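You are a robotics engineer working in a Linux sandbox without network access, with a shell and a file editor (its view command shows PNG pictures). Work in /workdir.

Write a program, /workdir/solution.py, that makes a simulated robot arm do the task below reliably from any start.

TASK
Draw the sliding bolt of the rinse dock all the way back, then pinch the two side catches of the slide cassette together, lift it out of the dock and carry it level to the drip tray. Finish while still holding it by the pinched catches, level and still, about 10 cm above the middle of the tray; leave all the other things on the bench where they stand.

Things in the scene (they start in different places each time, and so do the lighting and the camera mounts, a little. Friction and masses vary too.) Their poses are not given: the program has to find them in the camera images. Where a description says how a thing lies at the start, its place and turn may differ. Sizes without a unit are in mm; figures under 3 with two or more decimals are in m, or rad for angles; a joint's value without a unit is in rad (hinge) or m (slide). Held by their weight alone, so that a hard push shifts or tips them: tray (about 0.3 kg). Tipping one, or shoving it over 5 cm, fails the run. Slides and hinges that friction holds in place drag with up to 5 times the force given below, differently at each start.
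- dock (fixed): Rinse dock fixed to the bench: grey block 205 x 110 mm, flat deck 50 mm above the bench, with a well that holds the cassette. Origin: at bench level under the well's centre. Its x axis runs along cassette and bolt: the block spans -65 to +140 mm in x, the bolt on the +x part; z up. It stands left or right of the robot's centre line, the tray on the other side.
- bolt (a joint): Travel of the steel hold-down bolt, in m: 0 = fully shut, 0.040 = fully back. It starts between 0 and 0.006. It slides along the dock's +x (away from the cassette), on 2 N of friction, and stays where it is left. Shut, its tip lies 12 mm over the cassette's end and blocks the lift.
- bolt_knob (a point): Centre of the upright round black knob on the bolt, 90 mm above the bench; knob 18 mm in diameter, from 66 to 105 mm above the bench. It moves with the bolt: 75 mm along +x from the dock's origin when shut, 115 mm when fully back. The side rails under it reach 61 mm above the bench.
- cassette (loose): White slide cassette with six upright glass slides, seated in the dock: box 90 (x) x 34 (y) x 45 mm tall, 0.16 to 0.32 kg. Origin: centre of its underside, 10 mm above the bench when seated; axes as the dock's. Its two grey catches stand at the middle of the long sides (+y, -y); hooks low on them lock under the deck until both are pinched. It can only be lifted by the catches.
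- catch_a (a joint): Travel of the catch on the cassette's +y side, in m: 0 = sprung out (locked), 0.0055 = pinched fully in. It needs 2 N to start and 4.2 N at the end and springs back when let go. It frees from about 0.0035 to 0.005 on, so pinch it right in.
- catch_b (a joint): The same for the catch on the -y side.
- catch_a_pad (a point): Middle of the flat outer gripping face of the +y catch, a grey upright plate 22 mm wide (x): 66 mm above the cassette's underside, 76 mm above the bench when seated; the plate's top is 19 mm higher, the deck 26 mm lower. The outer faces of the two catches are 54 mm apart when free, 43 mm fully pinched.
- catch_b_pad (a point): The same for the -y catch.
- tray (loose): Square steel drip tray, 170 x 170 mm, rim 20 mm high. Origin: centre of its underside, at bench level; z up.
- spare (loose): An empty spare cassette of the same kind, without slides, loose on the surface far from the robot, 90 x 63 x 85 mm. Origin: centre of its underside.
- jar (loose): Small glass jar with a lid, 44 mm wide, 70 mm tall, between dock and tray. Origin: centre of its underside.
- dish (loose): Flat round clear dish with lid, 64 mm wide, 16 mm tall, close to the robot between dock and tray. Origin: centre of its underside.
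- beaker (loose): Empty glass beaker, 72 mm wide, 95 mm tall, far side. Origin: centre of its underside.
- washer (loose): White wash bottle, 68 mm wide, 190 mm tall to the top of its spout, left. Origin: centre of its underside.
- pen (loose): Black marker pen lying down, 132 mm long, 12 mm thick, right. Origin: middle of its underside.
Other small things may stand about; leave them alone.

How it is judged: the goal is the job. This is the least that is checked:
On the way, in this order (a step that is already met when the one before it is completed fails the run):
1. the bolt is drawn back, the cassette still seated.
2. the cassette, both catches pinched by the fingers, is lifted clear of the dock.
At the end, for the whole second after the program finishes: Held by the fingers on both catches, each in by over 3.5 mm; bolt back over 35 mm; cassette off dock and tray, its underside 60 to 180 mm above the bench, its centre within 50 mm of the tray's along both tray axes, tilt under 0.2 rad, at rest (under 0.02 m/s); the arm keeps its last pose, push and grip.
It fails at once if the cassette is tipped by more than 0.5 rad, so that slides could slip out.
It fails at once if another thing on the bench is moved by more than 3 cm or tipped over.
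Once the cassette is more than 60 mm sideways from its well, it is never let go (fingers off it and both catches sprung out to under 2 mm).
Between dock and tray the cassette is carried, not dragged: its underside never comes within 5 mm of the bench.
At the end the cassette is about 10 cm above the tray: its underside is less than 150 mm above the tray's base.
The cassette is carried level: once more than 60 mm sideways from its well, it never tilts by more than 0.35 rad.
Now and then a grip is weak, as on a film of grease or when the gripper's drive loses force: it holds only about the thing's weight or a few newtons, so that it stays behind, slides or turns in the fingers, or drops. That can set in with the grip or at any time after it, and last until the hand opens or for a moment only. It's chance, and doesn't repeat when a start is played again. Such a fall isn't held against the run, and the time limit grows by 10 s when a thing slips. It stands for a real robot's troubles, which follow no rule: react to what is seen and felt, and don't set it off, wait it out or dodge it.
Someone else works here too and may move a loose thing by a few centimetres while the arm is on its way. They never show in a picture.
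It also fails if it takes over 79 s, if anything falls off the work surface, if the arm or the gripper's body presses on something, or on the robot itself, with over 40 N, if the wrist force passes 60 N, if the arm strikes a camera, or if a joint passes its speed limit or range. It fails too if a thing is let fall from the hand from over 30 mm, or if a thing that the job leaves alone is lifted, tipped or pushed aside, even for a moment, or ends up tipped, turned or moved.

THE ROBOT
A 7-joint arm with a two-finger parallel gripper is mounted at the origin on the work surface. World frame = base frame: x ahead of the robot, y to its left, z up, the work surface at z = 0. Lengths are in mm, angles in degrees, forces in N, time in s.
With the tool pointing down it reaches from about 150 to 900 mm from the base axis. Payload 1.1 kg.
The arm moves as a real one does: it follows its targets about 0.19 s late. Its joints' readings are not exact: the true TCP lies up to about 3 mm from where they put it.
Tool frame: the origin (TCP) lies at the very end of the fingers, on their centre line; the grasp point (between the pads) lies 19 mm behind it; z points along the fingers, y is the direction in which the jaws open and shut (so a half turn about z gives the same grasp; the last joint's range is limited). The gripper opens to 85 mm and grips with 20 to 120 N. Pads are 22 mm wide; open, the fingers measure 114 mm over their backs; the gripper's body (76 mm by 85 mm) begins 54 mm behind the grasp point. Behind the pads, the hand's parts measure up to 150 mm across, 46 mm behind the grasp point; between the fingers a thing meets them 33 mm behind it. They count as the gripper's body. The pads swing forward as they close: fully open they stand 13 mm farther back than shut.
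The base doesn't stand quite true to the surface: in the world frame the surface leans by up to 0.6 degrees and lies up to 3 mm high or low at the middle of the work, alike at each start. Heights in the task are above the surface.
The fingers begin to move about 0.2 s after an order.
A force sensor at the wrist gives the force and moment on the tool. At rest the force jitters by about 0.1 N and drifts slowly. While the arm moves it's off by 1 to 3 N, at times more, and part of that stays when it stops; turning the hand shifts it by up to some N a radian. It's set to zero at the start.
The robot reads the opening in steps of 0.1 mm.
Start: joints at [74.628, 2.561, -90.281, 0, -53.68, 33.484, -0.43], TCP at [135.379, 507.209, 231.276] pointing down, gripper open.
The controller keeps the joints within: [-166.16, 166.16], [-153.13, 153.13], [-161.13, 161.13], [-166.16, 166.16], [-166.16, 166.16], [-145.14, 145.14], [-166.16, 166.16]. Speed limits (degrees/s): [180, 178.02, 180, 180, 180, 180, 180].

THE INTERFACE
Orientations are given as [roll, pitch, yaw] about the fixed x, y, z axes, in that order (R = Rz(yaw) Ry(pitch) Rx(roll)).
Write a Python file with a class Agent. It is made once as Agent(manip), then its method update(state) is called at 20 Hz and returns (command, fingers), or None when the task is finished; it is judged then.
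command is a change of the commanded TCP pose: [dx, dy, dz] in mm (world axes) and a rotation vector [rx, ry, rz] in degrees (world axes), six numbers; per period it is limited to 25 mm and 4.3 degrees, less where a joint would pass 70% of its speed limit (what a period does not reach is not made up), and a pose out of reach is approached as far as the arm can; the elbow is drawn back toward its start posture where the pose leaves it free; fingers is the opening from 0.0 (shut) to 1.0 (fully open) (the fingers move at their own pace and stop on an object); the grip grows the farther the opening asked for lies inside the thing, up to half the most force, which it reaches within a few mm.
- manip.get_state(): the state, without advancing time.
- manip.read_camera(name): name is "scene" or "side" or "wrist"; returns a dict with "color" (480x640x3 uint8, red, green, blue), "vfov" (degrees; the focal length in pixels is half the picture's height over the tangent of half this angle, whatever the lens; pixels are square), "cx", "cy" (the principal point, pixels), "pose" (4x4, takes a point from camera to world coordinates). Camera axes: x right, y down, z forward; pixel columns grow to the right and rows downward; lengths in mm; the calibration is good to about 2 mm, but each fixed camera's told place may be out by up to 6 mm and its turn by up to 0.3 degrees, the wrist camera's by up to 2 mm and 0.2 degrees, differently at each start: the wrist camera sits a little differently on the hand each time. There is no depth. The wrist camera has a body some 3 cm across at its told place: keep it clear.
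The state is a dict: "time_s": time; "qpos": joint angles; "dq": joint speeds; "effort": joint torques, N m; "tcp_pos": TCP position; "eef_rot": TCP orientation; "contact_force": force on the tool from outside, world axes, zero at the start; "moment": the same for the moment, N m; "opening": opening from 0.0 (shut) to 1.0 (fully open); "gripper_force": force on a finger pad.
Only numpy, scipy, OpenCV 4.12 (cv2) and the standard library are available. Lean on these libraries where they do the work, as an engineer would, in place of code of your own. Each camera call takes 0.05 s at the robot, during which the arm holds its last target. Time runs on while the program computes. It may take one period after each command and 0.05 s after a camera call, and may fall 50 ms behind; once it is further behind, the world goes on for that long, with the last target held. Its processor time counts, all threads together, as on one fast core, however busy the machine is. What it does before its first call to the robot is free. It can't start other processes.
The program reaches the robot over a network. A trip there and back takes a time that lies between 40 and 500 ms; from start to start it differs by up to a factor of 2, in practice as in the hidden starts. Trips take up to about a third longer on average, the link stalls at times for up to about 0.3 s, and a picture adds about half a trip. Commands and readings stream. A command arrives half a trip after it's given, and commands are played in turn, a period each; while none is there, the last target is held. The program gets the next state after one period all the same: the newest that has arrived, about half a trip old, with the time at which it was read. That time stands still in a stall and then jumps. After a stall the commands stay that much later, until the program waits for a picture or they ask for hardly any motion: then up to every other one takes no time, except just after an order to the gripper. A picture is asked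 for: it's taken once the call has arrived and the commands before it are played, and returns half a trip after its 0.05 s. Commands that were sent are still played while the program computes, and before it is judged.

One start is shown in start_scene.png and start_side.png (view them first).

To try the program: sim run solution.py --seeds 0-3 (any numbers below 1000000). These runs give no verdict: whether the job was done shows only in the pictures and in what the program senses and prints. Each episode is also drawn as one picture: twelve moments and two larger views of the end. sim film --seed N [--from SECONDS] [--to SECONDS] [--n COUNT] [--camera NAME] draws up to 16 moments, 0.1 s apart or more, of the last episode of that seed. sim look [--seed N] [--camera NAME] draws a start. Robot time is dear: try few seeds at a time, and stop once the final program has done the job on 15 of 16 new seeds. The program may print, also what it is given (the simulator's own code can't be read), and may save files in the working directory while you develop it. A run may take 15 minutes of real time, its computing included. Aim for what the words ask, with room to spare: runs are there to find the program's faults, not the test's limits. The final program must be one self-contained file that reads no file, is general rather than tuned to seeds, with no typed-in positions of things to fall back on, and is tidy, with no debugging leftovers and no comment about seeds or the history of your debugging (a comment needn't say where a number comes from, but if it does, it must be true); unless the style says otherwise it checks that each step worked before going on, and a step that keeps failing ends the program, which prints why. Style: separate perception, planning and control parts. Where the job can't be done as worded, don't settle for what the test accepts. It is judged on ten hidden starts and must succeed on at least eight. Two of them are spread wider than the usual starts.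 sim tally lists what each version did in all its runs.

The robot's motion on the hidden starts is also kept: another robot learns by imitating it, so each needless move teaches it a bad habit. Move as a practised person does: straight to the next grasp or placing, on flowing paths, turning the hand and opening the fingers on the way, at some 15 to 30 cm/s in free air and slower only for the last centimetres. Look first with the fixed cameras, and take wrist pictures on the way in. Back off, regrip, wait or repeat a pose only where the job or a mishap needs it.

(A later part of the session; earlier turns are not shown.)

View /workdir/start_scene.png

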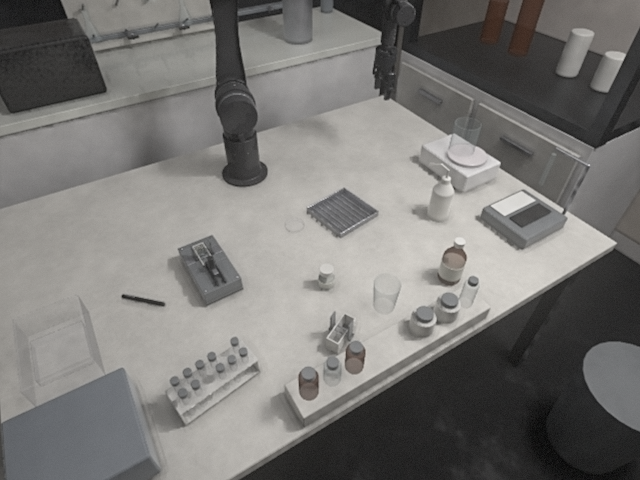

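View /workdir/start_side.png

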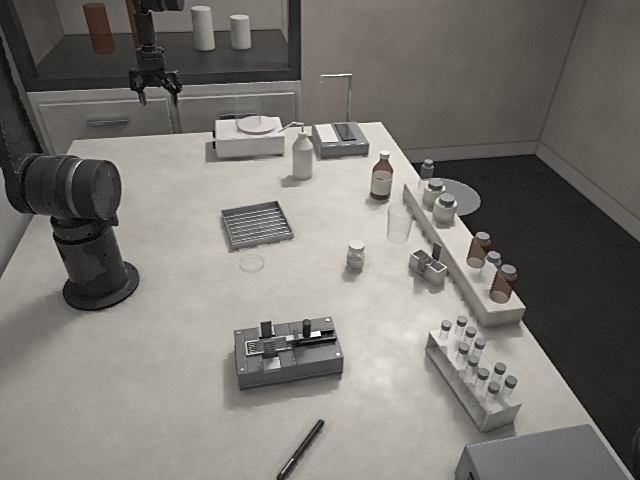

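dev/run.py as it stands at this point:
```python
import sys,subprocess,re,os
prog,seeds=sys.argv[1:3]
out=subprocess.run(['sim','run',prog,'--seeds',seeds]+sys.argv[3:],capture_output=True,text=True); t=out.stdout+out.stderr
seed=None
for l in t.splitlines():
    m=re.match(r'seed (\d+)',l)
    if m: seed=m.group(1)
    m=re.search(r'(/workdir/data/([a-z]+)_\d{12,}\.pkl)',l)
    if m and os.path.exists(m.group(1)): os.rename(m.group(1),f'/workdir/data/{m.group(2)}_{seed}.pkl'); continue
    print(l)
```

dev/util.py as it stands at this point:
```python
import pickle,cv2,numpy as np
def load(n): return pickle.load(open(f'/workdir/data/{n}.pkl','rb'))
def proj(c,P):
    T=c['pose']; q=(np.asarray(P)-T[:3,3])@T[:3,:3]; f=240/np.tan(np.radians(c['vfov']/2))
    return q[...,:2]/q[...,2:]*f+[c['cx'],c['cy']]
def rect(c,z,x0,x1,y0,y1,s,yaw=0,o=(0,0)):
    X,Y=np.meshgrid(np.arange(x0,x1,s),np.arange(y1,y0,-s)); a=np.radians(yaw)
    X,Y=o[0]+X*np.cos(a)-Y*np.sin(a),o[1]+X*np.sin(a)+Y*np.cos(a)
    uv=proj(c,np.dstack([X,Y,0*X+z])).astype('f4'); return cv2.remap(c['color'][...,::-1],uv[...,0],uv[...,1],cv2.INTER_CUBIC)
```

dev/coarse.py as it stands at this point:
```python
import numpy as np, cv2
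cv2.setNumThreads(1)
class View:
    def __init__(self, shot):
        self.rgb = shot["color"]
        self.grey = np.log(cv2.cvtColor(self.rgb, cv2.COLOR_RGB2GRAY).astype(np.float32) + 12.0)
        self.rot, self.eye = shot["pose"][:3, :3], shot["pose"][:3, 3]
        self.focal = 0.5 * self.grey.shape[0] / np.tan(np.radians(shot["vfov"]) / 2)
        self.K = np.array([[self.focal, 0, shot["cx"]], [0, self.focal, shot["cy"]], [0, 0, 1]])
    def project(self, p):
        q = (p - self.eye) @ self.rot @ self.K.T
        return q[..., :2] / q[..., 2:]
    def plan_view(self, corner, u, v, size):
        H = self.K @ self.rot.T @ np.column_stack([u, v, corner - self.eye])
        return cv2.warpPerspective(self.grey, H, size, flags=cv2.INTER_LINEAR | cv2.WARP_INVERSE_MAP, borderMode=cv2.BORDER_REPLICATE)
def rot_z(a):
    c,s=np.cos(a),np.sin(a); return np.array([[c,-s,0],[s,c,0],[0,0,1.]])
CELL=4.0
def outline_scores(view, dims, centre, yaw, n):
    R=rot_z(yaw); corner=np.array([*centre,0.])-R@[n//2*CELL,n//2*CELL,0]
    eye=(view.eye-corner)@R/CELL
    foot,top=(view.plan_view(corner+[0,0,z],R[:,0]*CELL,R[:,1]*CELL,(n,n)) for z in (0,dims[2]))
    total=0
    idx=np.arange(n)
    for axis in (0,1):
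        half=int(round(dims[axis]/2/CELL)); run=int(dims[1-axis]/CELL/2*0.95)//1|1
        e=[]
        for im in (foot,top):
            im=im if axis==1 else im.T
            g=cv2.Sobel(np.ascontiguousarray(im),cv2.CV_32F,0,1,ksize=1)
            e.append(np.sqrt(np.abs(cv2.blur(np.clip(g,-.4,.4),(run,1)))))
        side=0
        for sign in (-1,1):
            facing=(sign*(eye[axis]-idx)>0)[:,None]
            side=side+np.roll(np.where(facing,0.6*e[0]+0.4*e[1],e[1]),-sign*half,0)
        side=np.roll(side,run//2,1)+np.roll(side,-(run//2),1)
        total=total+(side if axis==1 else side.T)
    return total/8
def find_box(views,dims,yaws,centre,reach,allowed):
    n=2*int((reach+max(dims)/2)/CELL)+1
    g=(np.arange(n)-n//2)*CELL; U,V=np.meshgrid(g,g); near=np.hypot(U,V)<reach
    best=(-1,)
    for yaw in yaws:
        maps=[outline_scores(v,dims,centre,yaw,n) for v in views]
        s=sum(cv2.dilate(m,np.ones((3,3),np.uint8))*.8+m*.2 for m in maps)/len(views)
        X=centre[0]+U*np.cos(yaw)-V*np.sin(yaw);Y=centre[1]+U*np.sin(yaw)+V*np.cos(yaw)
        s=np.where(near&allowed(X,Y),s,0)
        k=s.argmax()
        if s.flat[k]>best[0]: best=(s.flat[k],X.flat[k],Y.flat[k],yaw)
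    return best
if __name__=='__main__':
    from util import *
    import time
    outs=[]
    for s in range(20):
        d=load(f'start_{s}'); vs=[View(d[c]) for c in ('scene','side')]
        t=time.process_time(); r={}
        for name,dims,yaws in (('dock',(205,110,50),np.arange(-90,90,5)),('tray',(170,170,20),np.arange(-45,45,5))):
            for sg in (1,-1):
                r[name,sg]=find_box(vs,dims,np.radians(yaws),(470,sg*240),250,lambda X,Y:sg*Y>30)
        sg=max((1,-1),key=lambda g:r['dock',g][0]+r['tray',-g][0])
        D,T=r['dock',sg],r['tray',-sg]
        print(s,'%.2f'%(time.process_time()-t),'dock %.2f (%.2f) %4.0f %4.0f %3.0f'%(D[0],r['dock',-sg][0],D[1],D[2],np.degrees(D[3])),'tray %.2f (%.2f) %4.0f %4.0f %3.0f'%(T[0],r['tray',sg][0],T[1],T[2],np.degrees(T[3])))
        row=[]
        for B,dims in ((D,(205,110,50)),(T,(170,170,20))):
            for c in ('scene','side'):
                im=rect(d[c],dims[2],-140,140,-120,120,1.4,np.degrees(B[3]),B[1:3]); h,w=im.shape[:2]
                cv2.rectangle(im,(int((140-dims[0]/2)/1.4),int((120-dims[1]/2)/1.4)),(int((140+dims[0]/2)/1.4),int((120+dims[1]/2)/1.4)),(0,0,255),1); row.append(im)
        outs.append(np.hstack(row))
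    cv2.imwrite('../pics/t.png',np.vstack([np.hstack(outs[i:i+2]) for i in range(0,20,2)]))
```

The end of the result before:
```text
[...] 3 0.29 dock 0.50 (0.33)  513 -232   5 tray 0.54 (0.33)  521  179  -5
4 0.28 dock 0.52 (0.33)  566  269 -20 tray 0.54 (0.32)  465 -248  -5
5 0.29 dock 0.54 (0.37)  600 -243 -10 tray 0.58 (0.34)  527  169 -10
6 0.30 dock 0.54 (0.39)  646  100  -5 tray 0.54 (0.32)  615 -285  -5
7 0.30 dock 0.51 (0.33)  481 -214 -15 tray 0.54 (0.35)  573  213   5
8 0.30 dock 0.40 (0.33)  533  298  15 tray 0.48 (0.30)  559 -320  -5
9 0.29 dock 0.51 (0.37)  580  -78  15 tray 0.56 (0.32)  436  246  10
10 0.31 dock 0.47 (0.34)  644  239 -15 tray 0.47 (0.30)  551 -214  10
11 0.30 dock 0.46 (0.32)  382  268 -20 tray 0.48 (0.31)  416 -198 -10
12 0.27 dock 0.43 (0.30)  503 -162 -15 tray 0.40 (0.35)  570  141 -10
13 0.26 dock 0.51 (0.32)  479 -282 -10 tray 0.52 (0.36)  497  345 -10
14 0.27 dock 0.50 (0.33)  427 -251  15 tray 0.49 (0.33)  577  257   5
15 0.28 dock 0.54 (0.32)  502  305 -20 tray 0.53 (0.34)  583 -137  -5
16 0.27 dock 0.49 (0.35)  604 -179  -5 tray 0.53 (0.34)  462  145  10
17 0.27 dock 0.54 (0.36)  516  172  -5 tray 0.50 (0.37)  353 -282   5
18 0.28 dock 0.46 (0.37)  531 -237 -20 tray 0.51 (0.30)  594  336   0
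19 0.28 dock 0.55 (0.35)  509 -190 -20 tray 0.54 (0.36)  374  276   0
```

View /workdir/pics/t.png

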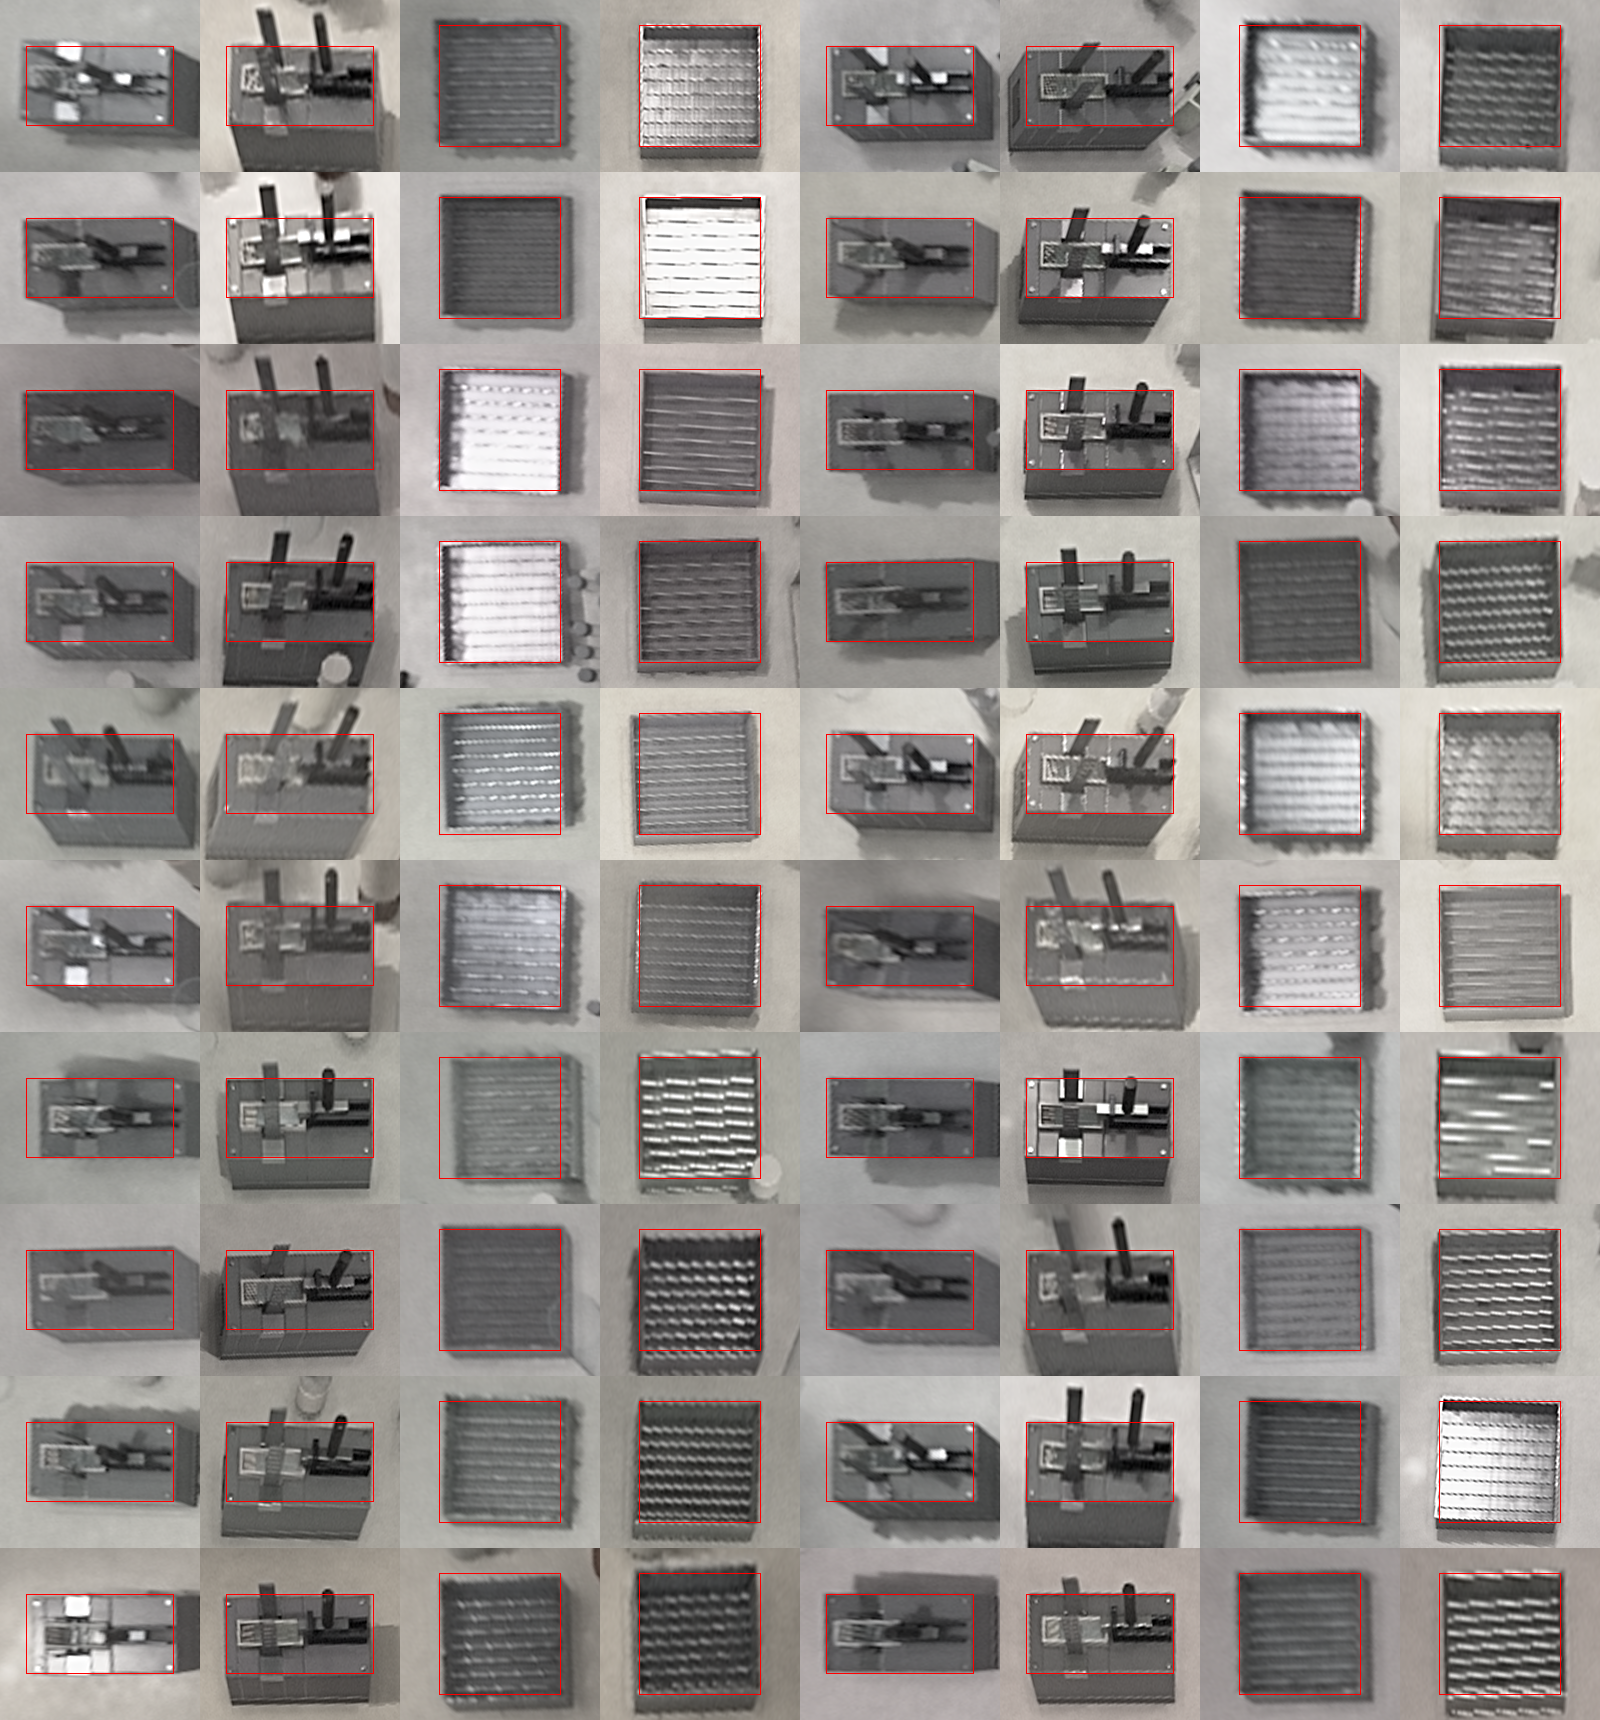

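```bash
cd /workdir/dev; sed '/^if __name__/,$d' coarse.py > base.py; cat base.py > probe1.py; cat >> probe1.py <<'E'
import pickle,time
class Agent:
    def __init__(s,m): s.m=m; s.g=s.run(); s.log=[]; s.shots=[]; s.f=1.0
    def update(s,st):
        s.st=st; c=next(s.g,None); s.log.append((st,getattr(s,'p',None),s.f))
        if c is None:
            fn='/workdir/data/hover_%d.pkl'%time.time_ns(); pickle.dump(dict(log=s.log,shots=s.shots,dock=s.dock),open(fn,'wb')); print(fn)
        return c
    def go(s,p,T):
        p0=s.p.copy(); n=int(T*20)
        for i in range(1,n+1):
            u=i/n; q=p0+(p-p0)*(10*u**3-15*u**4+6*u**5); d=q-s.p; s.p=q
            yield [*d[:3],0,0,np.degrees(d[3])],s.f
    def shot(s): 
        c=s.m.read_camera('wrist'); c['st']=s.m.get_state(); s.shots.append(c)
    def run(s):
        vs=[View(s.m.read_camera(c)) for c in ('scene','side')]
        D=max(find_box(vs,(205,110,50),np.radians(np.arange(-50,50,5)),(470,sg*240),250,lambda X,Y:sg*Y>30) for sg in (1,-1))
        R=rot_z(D[3]); o=np.array([D[1],D[2],0])-R@[37.5,0,0]; s.dock=(o,D[3])
        s.p=np.array([*s.st['tcp_pos'],np.radians(s.st['eef_rot'][2])])
        P=lambda x,z:np.array([*(o+R@[x,0,z]),D[3]])
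        yield from s.go(P(60,220),3); s.shot()
        yield from s.go(P(70,160),.8); s.shot()
        yield from s.go(P(70,160),.5); s.shot()
        s.f=.6
        yield from s.go(P(75,120),1); s.shot()
        s.f=.2
        yield from s.go(P(75,120),1); s.shot()
        s.f=.85
        yield from s.go(P(0,120),1.3); s.shot()
E
cd ..; python3 dev/run.py dev/probe1.py 1-2;python3 dev/run.py dev/probe1.py 18; cd dev; cat > t2.py <<'E'
from util import *
np.set_printoptions(precision=2,suppress=True,linewidth=200)
from scipy.spatial.transform import Rotation as Ro
ims=[]
for s in (1,2,18):
    d=load(f'hover_{s}'); ims.append(np.hstack([d['shots'][i]['color'][...,::-1] for i in (1,3,5)]))
    for c in d['shots']:
        R=Ro.from_euler('xyz',c['st']['eef_rot'],degrees=True).as_matrix(); print(c['st']['time_s'],(c['pose'][:3,3]-c['st']['tcp_pos'])@R,Ro.from_matrix(R.T@c['pose'][:3,:3]).as_euler('xyz',degrees=True))
cv2.imwrite('../pics/t.png',np.vstack(ims))
for st,p,f in d['log'][::2]: print('%.2f'%st['time_s'],p[:3],st['tcp_pos']-p[:3],st['eef_rot'],st['contact_force'],f,'%.1f'%(85*st['opening']))
E
python3 t2.py
```

View /workdir/pics/t.png

```text
seed 1: ran (10.67 s)
  peaks (forces smoothed over 0.04 s; joint_speed as a share of its limit): {'wrist_N': 0.71, 'joint_speed': 0.39}
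  printed:
seed 2: ran (10.09 s)
  peaks (forces smoothed over 0.04 s; joint_speed as a share of its limit): {'wrist_N': 0.7, 'joint_speed': 0.22}
  printed:
seed 1 drawn, picture: /workdir/pics/film_24_1.png
seed 2 drawn, picture: /workdir/pics/film_24_2.png
2 run
seed 18: ran (10.87 s)
  peaks (forces smoothed over 0.04 s; joint_speed as a share of its limit): {'wrist_N': 2.17, 'joint_speed': 0.43}
  printed:
seed 18 drawn, picture: /workdir/pics/film_25_18.png
1 run
3.6 [  63.77  -27.52 -143.76] [-15.06   0.05  89.89]
4.6167 [  63.97  -24.86 -147.77] [-15.1    0.02  90.05]
5.3417 [  64.9   -25.14 -143.63] [-15.07   0.04  90.02]
6.5583 [  64.64  -25.18 -145.17] [-15.09   0.03  90.02]
7.7833 [  64.91  -25.15 -143.59] [-15.08   0.04  90.02]
9.3167 [  66.78  -25.08 -143.69] [-15.07   0.04  90.04]
3.4167 [  63.4   -25.6  -143.55] [-15.08   0.04  89.79]
4.3583 [  64.3   -25.12 -147.09] [-15.09   0.05  90.03]
5.0083 [  64.91  -25.14 -143.66] [-15.07   0.04  90.02]
6.1583 [  64.68  -25.1  -145.  ] [-15.09   0.05  90.02]
7.3083 [  64.91  -25.13 -143.59] [-15.07   0.04  90.02]
8.7583 [  66.43  -25.18 -143.66] [-15.07   0.04  90.01]
3.8167 [  62.69  -27.01 -143.71] [-15.06   0.04  89.75]
4.8417 [  64.11  -25.19 -147.95] [-15.11   0.04  90.02]
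5.5583 [  64.91  -25.13 -143.64] [-15.07   0.04  90.02]
6.775 [  64.62  -25.14 -145.17] [-15.1    0.04  90.02]
8.0 [  64.91  -25.14 -143.58] [-15.07   0.04  90.02]
9.5083 [  66.64  -25.16 -143.69] [-15.07   0.04  90.02]
0.00 [135.26 506.79 230.58] [-0.02  0.03  0.  ] [-180.      0.09   75.06] [0. 0. 0.] 1.0 85.0
0.49 [135.73 505.96 230.57] [-0.48  0.87  0.02] [-180.      0.08   75.06] [ 0.05 -0.13  0.05] 1.0 85.0
0.58 [137.36 503.01 230.52] [-2.12  3.83  0.06] [-180.      0.08   75.06] [-0.11 -0.02  0.01] 1.0 85.0
0.69 [140.76 496.89 230.44] [-5.51  9.94  0.14] [-180.      0.08   75.06] [ 0.02 -0.04  0.03] 1.0 85.0
0.79 [146.33 486.84 230.3 ] [-10.99  19.96   0.3 ] [-179.99    0.08   75.05] [-0.25  0.23 -0.42] 1.0 85.0
0.88 [154.38 472.34 230.09] [-17.83  32.97   0.79] [-179.99    0.05   74.78] [-0.38  0.64 -0.07] 1.0 85.0
0.98 [165.05 453.11 229.82] [-25.62  46.98   1.03] [-180.      0.04   74.12] [-1.03  0.33 -0.  ] 1.0 85.0
1.09 [178.38 429.07 229.48] [-33.55  61.24   1.35] [-180.      0.04   72.9 ] [-0.02  0.34  0.22] 1.0 85.0
1.19 [194.31 400.36 229.08] [-42.04  76.81   1.75] [-179.99    0.02   71.24] [ 0.09  0.52 -0.2 ] 1.0 85.0
1.28 [212.68 367.26 228.61] [-51.38  94.01   2.17] [-180.      0.02   69.24] [0.14 0.83 2.13] 1.0 85.0
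1.39 [233.25 330.19 228.09] [-58.52 107.5    2.56] [-179.99    0.     66.26] [-1.14  0.81  0.89] 1.0 85.0
1.48 [255.7  289.71 227.52] [-67.23 123.8    2.94] [-179.99    0.     63.21] [ 0.53  2.29 -0.92] 1.0 85.0
1.58 [279.69 246.47 226.91] [-73.78 136.4    3.27] [-179.99   -0.01   59.34] [-0.51  0.65  1.31] 1.0 85.0
1.68 [304.8  201.22 226.27] [-79.1  146.94   3.56] [-179.99   -0.02   54.87] [-0.19  2.12 -1.14] 1.0 85.0
1.79 [330.6  154.72 225.62] [-81.19 151.81   3.71] [-179.99   -0.05   49.6 ] [-1.67  0.36  1.8 ] 1.0 85.0
1.88 [356.62 107.81 224.96] [-85.78 160.97   3.85] [-180.     -0.08   44.76] [2.49 3.12 0.08] 1.0 85.0
1.99 [382.42  61.32 224.3 ] [-85.6  161.35   3.84] [180.    -0.11  38.7 ] [2.96 0.39 0.99] 1.0 85.0
2.08 [407.53  16.06 223.67] [-88.63 167.12   3.89] [179.99  -0.13  33.38] [-0.83  1.32  0.12] 1.0 85.0
2.18 [431.51 -27.18 223.06] [-90.85 166.19   3.43] [-180.     -0.01   27.47] [ 0.57 -0.17 -1.39] 1.0 85.0
2.29 [453.97 -67.65 222.49] [-88.78 159.71   2.5 ] [-179.99    0.03   21.08] [3.12 2.36 2.48] 1.0 85.0
2.30 [ 474.54 -104.72  221.97] [-107.29  193.21    2.99] [-179.99    0.01   20.6 ] [3.05 2.09 2.57] 1.0 85.0
2.30 [ 492.91 -137.83  221.5 ] [-125.65  226.32    3.45] [-179.99    0.01   20.6 ] [3.05 2.09 2.57] 1.0 85.0
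2.58 [ 508.84 -166.54  221.1 ] [-83.33 148.07   2.07] [179.99  -0.05   6.69] [3.49 0.35 0.39] 1.0 85.0
2.69 [ 522.17 -190.57  220.76] [-91.49 159.36   1.9 ] [-179.98    0.09    5.19] [2.86 2.33 0.27] 1.0 85.0
2.78 [ 532.84 -209.81  220.49] [-93.52 164.7    3.22] [-179.99    0.      3.49] [2.66 3.3  0.41] 1.0 85.0
2.88 [ 540.88 -224.31  220.28] [-84.94 152.17   3.96] [179.99  -0.11   0.01] [4.23 2.59 1.01] 1.0 85.0
2.99 [ 546.46 -234.36  220.14] [-71.24 128.28   3.57] [179.99  -0.09  -4.32] [3.79 0.15 0.38] 1.0 85.0
3.08 [ 549.85 -240.47  220.05] [-59.57 106.88   3.03] [180.    -0.05  -7.79] [4.8  1.83 0.34] 1.0 85.0
3.18 [ 551.49 -243.43  220.01] [-46.8   83.25   2.49] [-180.     -0.02  -11.12] [4.3  0.48 0.46] 1.0 85.0
3.28 [ 551.96 -244.26  220.  ] [-35.27  61.9    2.03] [-180.     -0.01  -13.89] [4.37 1.47 1.19] 1.0 85.0
3.38 [ 552.   -244.3   219.87] [-25.84  44.41   1.8 ] [-180.     -0.01  -16.08] [3.95 1.08 0.41] 1.0 85.0
3.92 [ 552.43 -244.46  217.07] [-7.44 13.44  3.98] [-180.      0.    -19.91] [ 4.07  1.15 -0.02] 1.0 85.0
4.03 [ 553.67 -244.91  209.2 ] [-8.4  13.51 11.87] [-180.     -0.    -19.95] [4.04 1.31 0.02] 1.0 85.0
4.12 [ 555.58 -245.61  196.96] [-10.15  14.    23.86] [-180.     -0.    -19.97] [4.19 1.44 0.09] 1.0 85.0
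4.22 [ 557.76 -246.4   183.04] [-11.76  14.45  36.65] [-179.99    0.01  -19.98] [ 4.73  1.45 -0.26] 1.0 85.0
4.33 [ 559.68 -247.1   170.8 ] [-10.91  13.93  44.18] [179.99  -0.23 -19.99] [4.34 0.74 0.66] 1.0 85.0
4.42 [ 560.91 -247.55  162.93] [-10.97  13.88  42.02] [179.99  -0.19 -20.  ] [3.74 1.8  0.6 ] 1.0 85.0
4.53 [ 561.35 -247.71  160.13] [-10.42  13.61  29.72] [-180.     -0.01  -20.01] [4.09 1.93 0.3 ] 1.0 85.0
4.62 [ 561.37 -247.72  160.  ] [-9.28 13.12 16.99] [-179.99    0.1   -20.02] [5.15 1.74 0.24] 1.0 85.0
4.93 [ 561.37 -247.72  160.  ] [-6.81 12.04  1.86] [-179.99    0.03  -20.04] [ 4.29  1.35 -0.  ] 1.0 85.0
5.03 [ 561.37 -247.72  160.  ] [-6.49 11.91  1.66] [-180.     -0.03  -20.04] [ 4.17  1.15 -0.17] 1.0 85.0
5.13 [ 561.37 -247.72  160.  ] [-6.46 11.89  1.48] [-180.     -0.04  -20.04] [4.11 1.21 0.14] 1.0 85.0
5.23 [ 561.37 -247.72  160.  ] [-6.51 11.92  1.27] [-180.     -0.03  -20.04] [ 4.36  1.07 -0.04] 1.0 85.0
5.34 [ 561.38 -247.72  159.95] [-6.56 11.94  1.13] [-180.     -0.01  -20.04] [4.41 1.03 0.07] 0.6 85.0
5.67 [ 561.5  -247.76  158.94] [-6.7  11.99  1.97] [-180.     -0.    -20.04] [4.2  1.06 0.06] 0.6 85.0
5.76 [ 561.86 -247.89  155.86] [-7.06 12.12  5.04] [-180.     -0.    -20.04] [ 4.33  0.99 -0.  ] 0.6 85.0
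5.86 [ 562.48 -248.12  150.59] [-7.68 12.34 10.2 ] [-180.     -0.    -20.04] [4.31 1.04 0.17] 0.6 85.0
5.96 [ 563.28 -248.41  143.73] [-8.39 12.65 16.32] [-180.     -0.    -20.04] [4.37 1.35 0.41] 0.6 75.1
6.06 [ 564.16 -248.73  136.27] [-8.78 12.98 21.49] [-180.     -0.03  -20.02] [4.25 1.61 0.15] 0.6 61.2
6.17 [ 564.96 -249.02  129.41] [-9.   13.18 23.59] [-180.     -0.02  -20.01] [ 3.93  1.72 -0.12] 0.6 51.0
6.27 [ 565.58 -249.25  124.14] [-8.98 13.24 22.68] [-180.   -0.  -20.] [ 3.9   1.68 -0.03] 0.6 51.0
6.37 [ 565.94 -249.38  121.06] [-8.66 13.15 18.7 ] [-179.99    0.03  -20.  ] [ 3.42  0.98 -0.39] 0.6 51.0
6.47 [ 566.06 -249.42  120.05] [-8.12 12.96 12.88] [-179.99    0.05  -20.  ] [3.96 1.55 0.23] 0.6 51.0
6.56 [ 566.07 -249.43  120.  ] [-7.59 12.77  7.72] [-179.99    0.06  -20.  ] [ 4.53  1.1  -0.02] 0.2 51.0
6.88 [ 566.07 -249.43  120.  ] [-6.48 12.35  1.35] [-180.    0.  -20.] [ 4.44  1.2  -0.08] 0.2 51.0
6.97 [ 566.07 -249.43  120.  ] [-6.37 12.31  1.24] [-180.     -0.02  -20.  ] [4.28 1.26 0.11] 0.2 51.0
7.08 [ 566.07 -249.43  120.  ] [-6.37 12.31  1.15] [-180.     -0.02  -20.  ] [ 4.16  1.14 -0.02] 0.2 51.0
7.18 [ 566.07 -249.43  120.  ] [-6.4  12.32  1.04] [-180.     -0.01  -20.01] [ 4.31  1.41 -0.  ] 0.2 39.0
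7.28 [ 566.07 -249.43  120.  ] [-6.41 12.32  0.96] [-180.     -0.01  -20.01] [4.21 1.37 0.14] 0.2 25.4
7.38 [ 566.07 -249.43  120.  ] [-6.4  12.32  0.92] [-180.     -0.01  -20.01] [4.37 1.33 0.11] 0.2 17.1
7.48 [ 566.07 -249.43  120.  ] [-6.4  12.32  0.9 ] [-180.     -0.01  -20.01] [4.3  1.29 0.13] 0.2 17.1
7.58 [ 566.07 -249.43  120.  ] [-6.39 12.31  0.88] [-180.     -0.01  -20.01] [4.12 1.18 0.17] 0.2 17.1
7.68 [ 566.07 -249.43  120.  ] [-6.38 12.31  0.87] [-180.     -0.01  -20.01] [4.24 1.28 0.27] 0.2 17.1
7.78 [ 566.03 -249.41  120.  ] [-6.33 12.29  0.86] [-180.     -0.01  -20.01] [4.17 1.29 0.07] 0.85 17.1
8.09 [ 565.17 -249.1   120.  ] [-5.45 11.97  0.85] [-180.     -0.01  -20.01] [4.24 1.3  0.2 ] 0.85 17.1
8.19 [ 562.39 -248.09  120.  ] [-2.67 10.96  0.84] [-180.     -0.01  -20.01] [4.12 1.31 0.2 ] 0.85 17.1
8.29 [ 557.27 -246.22  120.  ] [2.49 9.08 0.84] [-180.     -0.02  -20.01] [4.24 1.24 0.12] 0.85 17.1
8.39 [ 549.91 -243.55  120.  ] [ 9.25  6.66 -0.03] [-179.99    0.02  -20.01] [ 4.43  0.76 -0.  ] 0.85 27.8
8.49 [ 540.84 -240.24  120.  ] [16.14  4.3  -2.04] [-179.99    0.15  -20.01] [ 5.23  0.78 -1.03] 0.85 42.6
8.60 [ 530.83 -236.6   120.  ] [21.35  2.72 -1.93] [-179.99    0.18  -20.01] [ 5.07  1.13 -0.07] 0.85 58.6
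8.69 [ 520.83 -232.96  120.  ] [25.75  1.5  -0.8 ] [-179.99    0.11  -19.97] [4.51 0.81 0.15] 0.85 71.2
8.79 [ 511.75 -229.65  120.  ] [27.01  1.56  0.22] [-179.99    0.04  -19.9 ] [ 5.03  1.7  -0.51] 0.85 72.2
8.90 [ 504.39 -226.98  120.  ] [24.2   2.54  0.79] [-180.      0.01  -19.89] [ 4.55  1.65 -0.92] 0.85 72.2
8.99 [ 499.27 -225.11  120.  ] [20.24  3.55  1.02] [-180.      0.    -19.93] [4.54 0.61 0.13] 0.85 72.2
9.10 [ 496.5 -224.1  120. ] [12.93  5.76  1.14] [-180.     -0.    -19.96] [3.83 1.16 0.35] 0.85 72.2
9.19 [ 495.63 -223.79  120.  ] [6.53 7.84 1.16] [-180.     -0.    -19.99] [ 3.65  0.63 -0.68] 0.85 72.2
9.30 [ 495.59 -223.77  120.  ] [ 0.13 10.01  1.13] [-180.   -0.  -20.] [4.69 1.58 0.1 ] 0.85 72.2
```

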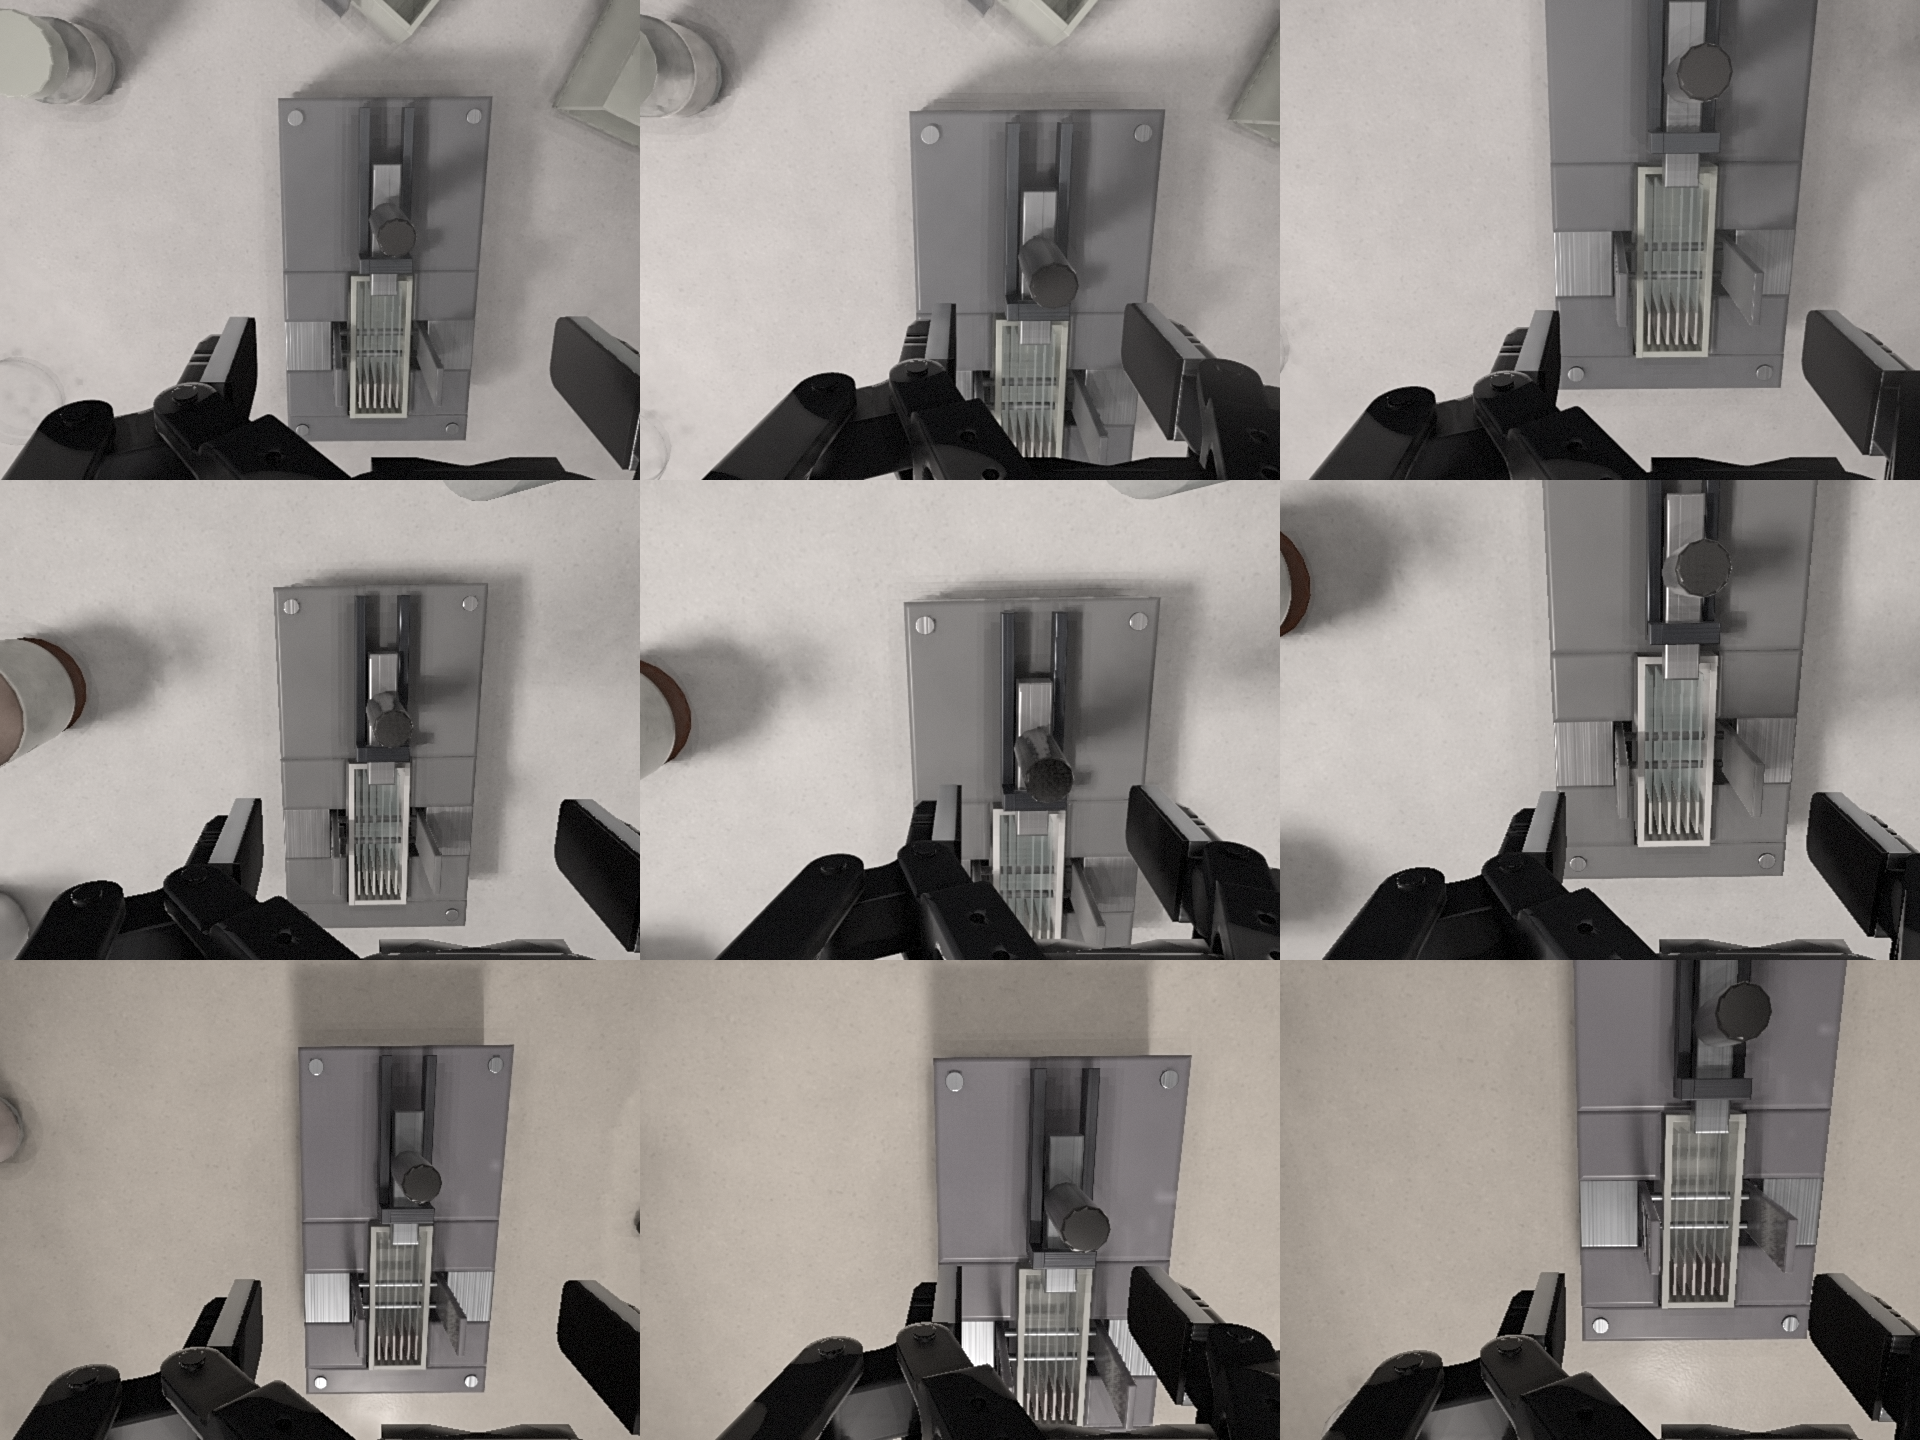

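```bash
cd /workdir/dev; cat > vis.py <<'E'
from collections import namedtuple
import cv2
import numpy as np
from scipy.optimize import least_squares
from scipy.spatial.transform import Rotation
cv2.setNumThreads(1)

def rot_z(yaw):
    c, s = np.cos(yaw), np.sin(yaw)
    return np.array([[c, -s, 0.0], [s, c, 0.0], [0.0, 0.0, 1.0]])

class Frame:
    def __init__(self, origin, yaw):
        self.origin, self.yaw, self.rot = np.array(origin, float), yaw, rot_z(yaw)
    def world(self, local):
        return self.origin + np.asarray(local, float) @ self.rot.T
    def local(self, world):
        return (np.asarray(world, float) - self.origin) @ self.rot
    def __repr__(self): return '(%.1f %.1f %.1f | %.2f)'%(*self.origin,np.degrees(self.yaw))

class View:
    def __init__(self, shot):
        self.grey = np.log(cv2.cvtColor(shot["color"], cv2.COLOR_RGB2GRAY).astype(np.float32) + 12.0)
        self.rot, self.eye = shot["pose"][:3, :3], shot["pose"][:3, 3]
        focal = 0.5 * self.grey.shape[0] / np.tan(np.radians(shot["vfov"]) / 2)
        self.K = np.array([[focal, 0, shot["cx"]], [0, focal, shot["cy"]], [0, 0, 1]])
    def project(self, p):
        q = (p - self.eye) @ self.rot @ self.K.T
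        return q[..., :2] / q[..., 2:]
    def sample(self, uv):
        return cv2.remap(self.grey, uv.astype(np.float32), None, cv2.INTER_LINEAR, borderMode=cv2.BORDER_CONSTANT, borderValue=np.nan)

Edge = namedtuple("Edge", "axis at lo hi z rise")
def rectangle(x0,x1,y0,y1,z,rise):
    return [Edge(0,x0,y0,y1,z,-rise),Edge(0,x1,y0,y1,z,rise),Edge(1,y0,x0,x1,z,-rise),Edge(1,y1,x0,x1,z,rise)]
def edge_points(edges,step):
    P,N,S,I=[],[],[],[]
    for i,e in enumerate(edges):
        t=np.arange(e.lo+step/2,e.hi,step); p=np.zeros((len(t),3)); p[:,e.axis]=e.at;p[:,1-e.axis]=t;p[:,2]=e.z
        P.append(p);N.append(np.tile(np.eye(3)[e.axis],(len(t),1)));S.append(np.full(len(t),e.rise));I.append(np.full(len(t),i))
    return map(np.concatenate,(P,N,S,I))
def fit(view,edges,fr,reaches,k1=0):
    P,N,S,I=edge_points(edges,2.5)
    x=np.array([*fr.origin,fr.yaw])
    def pr(x,P):
        uv=view.project(Frame(x[:3],x[3]).world(P)); c=view.K[:2,2]; r=(uv-c)/view.K[0,0]
        return c+(uv-c)*(1+k1*(r**2).sum(-1,keepdims=True))
    for reach in reaches:
        uv=pr(x,P); t=pr(x,P+np.cross(N,[0,0,1]))-uv; n=np.c_[-t[:,1],t[:,0]]; n/=np.linalg.norm(n,axis=1,keepdims=True)
        n*=np.sign(((pr(x,P+N)-uv)*n).sum(1))[:,None]
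        o=np.arange(-reach,reach+.1,.5); pts=uv[:,None]+o[None,:,None]*n[:,None]
        g=np.nan_to_num(view.sample(pts+n[:,None])-view.sample(pts-n[:,None]))*S[:,None]
        k=g.argmax(1); ok=g.max(1)>.08
        w=np.clip(g-.5*g.max(1,keepdims=True),0,None)*(abs(o-o[k][:,None])<=2); off=(w*o).sum(1)/(w.sum(1)+1e-9)
        hit=uv+off[:,None]*n
        res=lambda x:((pr(x,P)-hit)*n).sum(1)
        x=least_squares(lambda x:res(x)[ok],x,loss='cauchy',f_scale=max(.5,reach/6),x_scale=[1,1,1,.01]).x
    r=res(x)
    return Frame(x[:3],x[3]),[(np.median(r[ok&(I==i)]) if (ok&(I==i)).any() else np.nan) for i in range(len(edges))],np.mean(ok&(abs(r)<1))
E
cat > t3.py <<'E'
from util import *
from vis import *
np.set_printoptions(precision=2,suppress=True,linewidth=200)
E=rectangle(-65,140,-55,55,50,1); C=rectangle(-45,45,-17,17,55,-1)
ims=[]
for s in (1,2,18):
    d=load(f'hover_{s}'); f0=Frame(*d['dock'])
    f0=fit(View(d['shots'][2]),E,f0,(24,12,6))[0]
    for i,c in enumerate(d['shots']):
        f,r,q=fit(View(c),E+C,f0,(6,3,3)); print(s,i,f,np.array(r),'%.2f'%q)
        if i==2: ims.append(rect(c,f.origin[2]+55,-75,150,-62,62,.25,np.degrees(f.yaw),f.origin))
for im in ims:
    for x in range(-70,150,10): cv2.putText(im,str(x),(int((x+75)*4),12),0,.35,(0,0,255)); im[12:20,int((x+75)*4)]=(0,0,255)
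    for y in range(-60,61,10): cv2.putText(im,str(y),(10,int((62-y)*4)),0,.35,(0,0,255)); im[int((62-y)*4),:8]=(0,0,255)
cv2.imwrite('../pics/t.png',np.vstack(ims))
E
python3 t3.py
```

View /workdir/pics/t.png

```text
1 0 (560.6 -214.2 -0.5 | 20.33) [ 0.01  0.    0.    0.11  0.07 -0.21 -0.01 -0.33] 0.95
1 1 (560.9 -214.0 -0.4 | 20.37) [-0.01 -0.05 -0.07  0.18  0.32 -0.35  0.03 -0.28] 0.90
1 2 (560.8 -214.0 -0.5 | 20.36) [-0.04 -0.02 -0.01  0.14  0.32 -0.78  0.05 -0.33] 0.92
1 3 (561.1 -213.8 -0.7 | 20.40) [  nan -0.06 -0.04  0.04 -1.92  2.19  0.17 -0.34] 0.61
1 4 (561.2 -213.8 -0.6 | 20.41) [  nan -0.04 -0.04  0.05   nan  2.46  0.08  0.42] 0.47
1 5 (560.8 -213.9 -0.9 | 20.41) [-0.03   nan -0.02  0.17  0.12 -0.16  0.1  -0.23] 0.73
2 0 (581.2 200.6 1.1 | -19.08) [-0.11  0.18  0.06 -0.06 -0.   -1.52  0.09 -0.07] 0.90
2 1 (581.4 201.0 1.0 | -19.05) [-0.08 -0.14  0.02  0.09  0.28 -0.48  0.12 -0.57] 0.87
2 2 (581.4 201.1 1.2 | -19.06) [-0.01 -0.3  -0.08  0.13  0.42 -0.17  0.1  -0.62] 0.88
2 3 (580.9 201.5 0.9 | -19.02) [  nan  0.01 -0.03  0.06   nan  2.21  0.24 -0.54] 0.53
2 4 (580.9 201.4 1.0 | -19.01) [  nan -0.02 -0.09  0.02   nan  2.45  0.23  0.96] 0.48
2 5 (581.0 200.9 1.1 | -19.04) [-0.08   nan -0.01  0.19  0.17  0.1   0.14 -0.34] 0.70
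18 0 (486.8 -230.7 0.2 | -19.46) [ 0.    0.04 -0.02 -0.1  -0.06 -0.18  0.27 -0.13] 0.96
18 1 (487.0 -230.3 -0.1 | -19.42) [ 0.08  0.02 -0.06 -0.02 -0.11 -0.28  0.31 -0.16] 0.94
18 2 (486.9 -230.2 0.2 | -19.42) [ 0.06 -0.04 -0.06  0.06 -0.01 -0.24  0.32 -0.21] 0.95
18 3 (487.1 -230.1 -0.0 | -19.42) [  nan  0.02 -0.1   0.   -0.14  0.09  0.36 -0.15] 0.66
18 4 (487.0 -230.1 -0.1 | -19.38) [  nan  0.01  0.01 -0.02 -1.75  1.05  0.19  0.69] 0.55
18 5 (486.7 -230.4 0.1 | -19.39) [ 0.02   nan  0.02 -0.   -0.05  0.06  0.28 -0.17] 0.75
```

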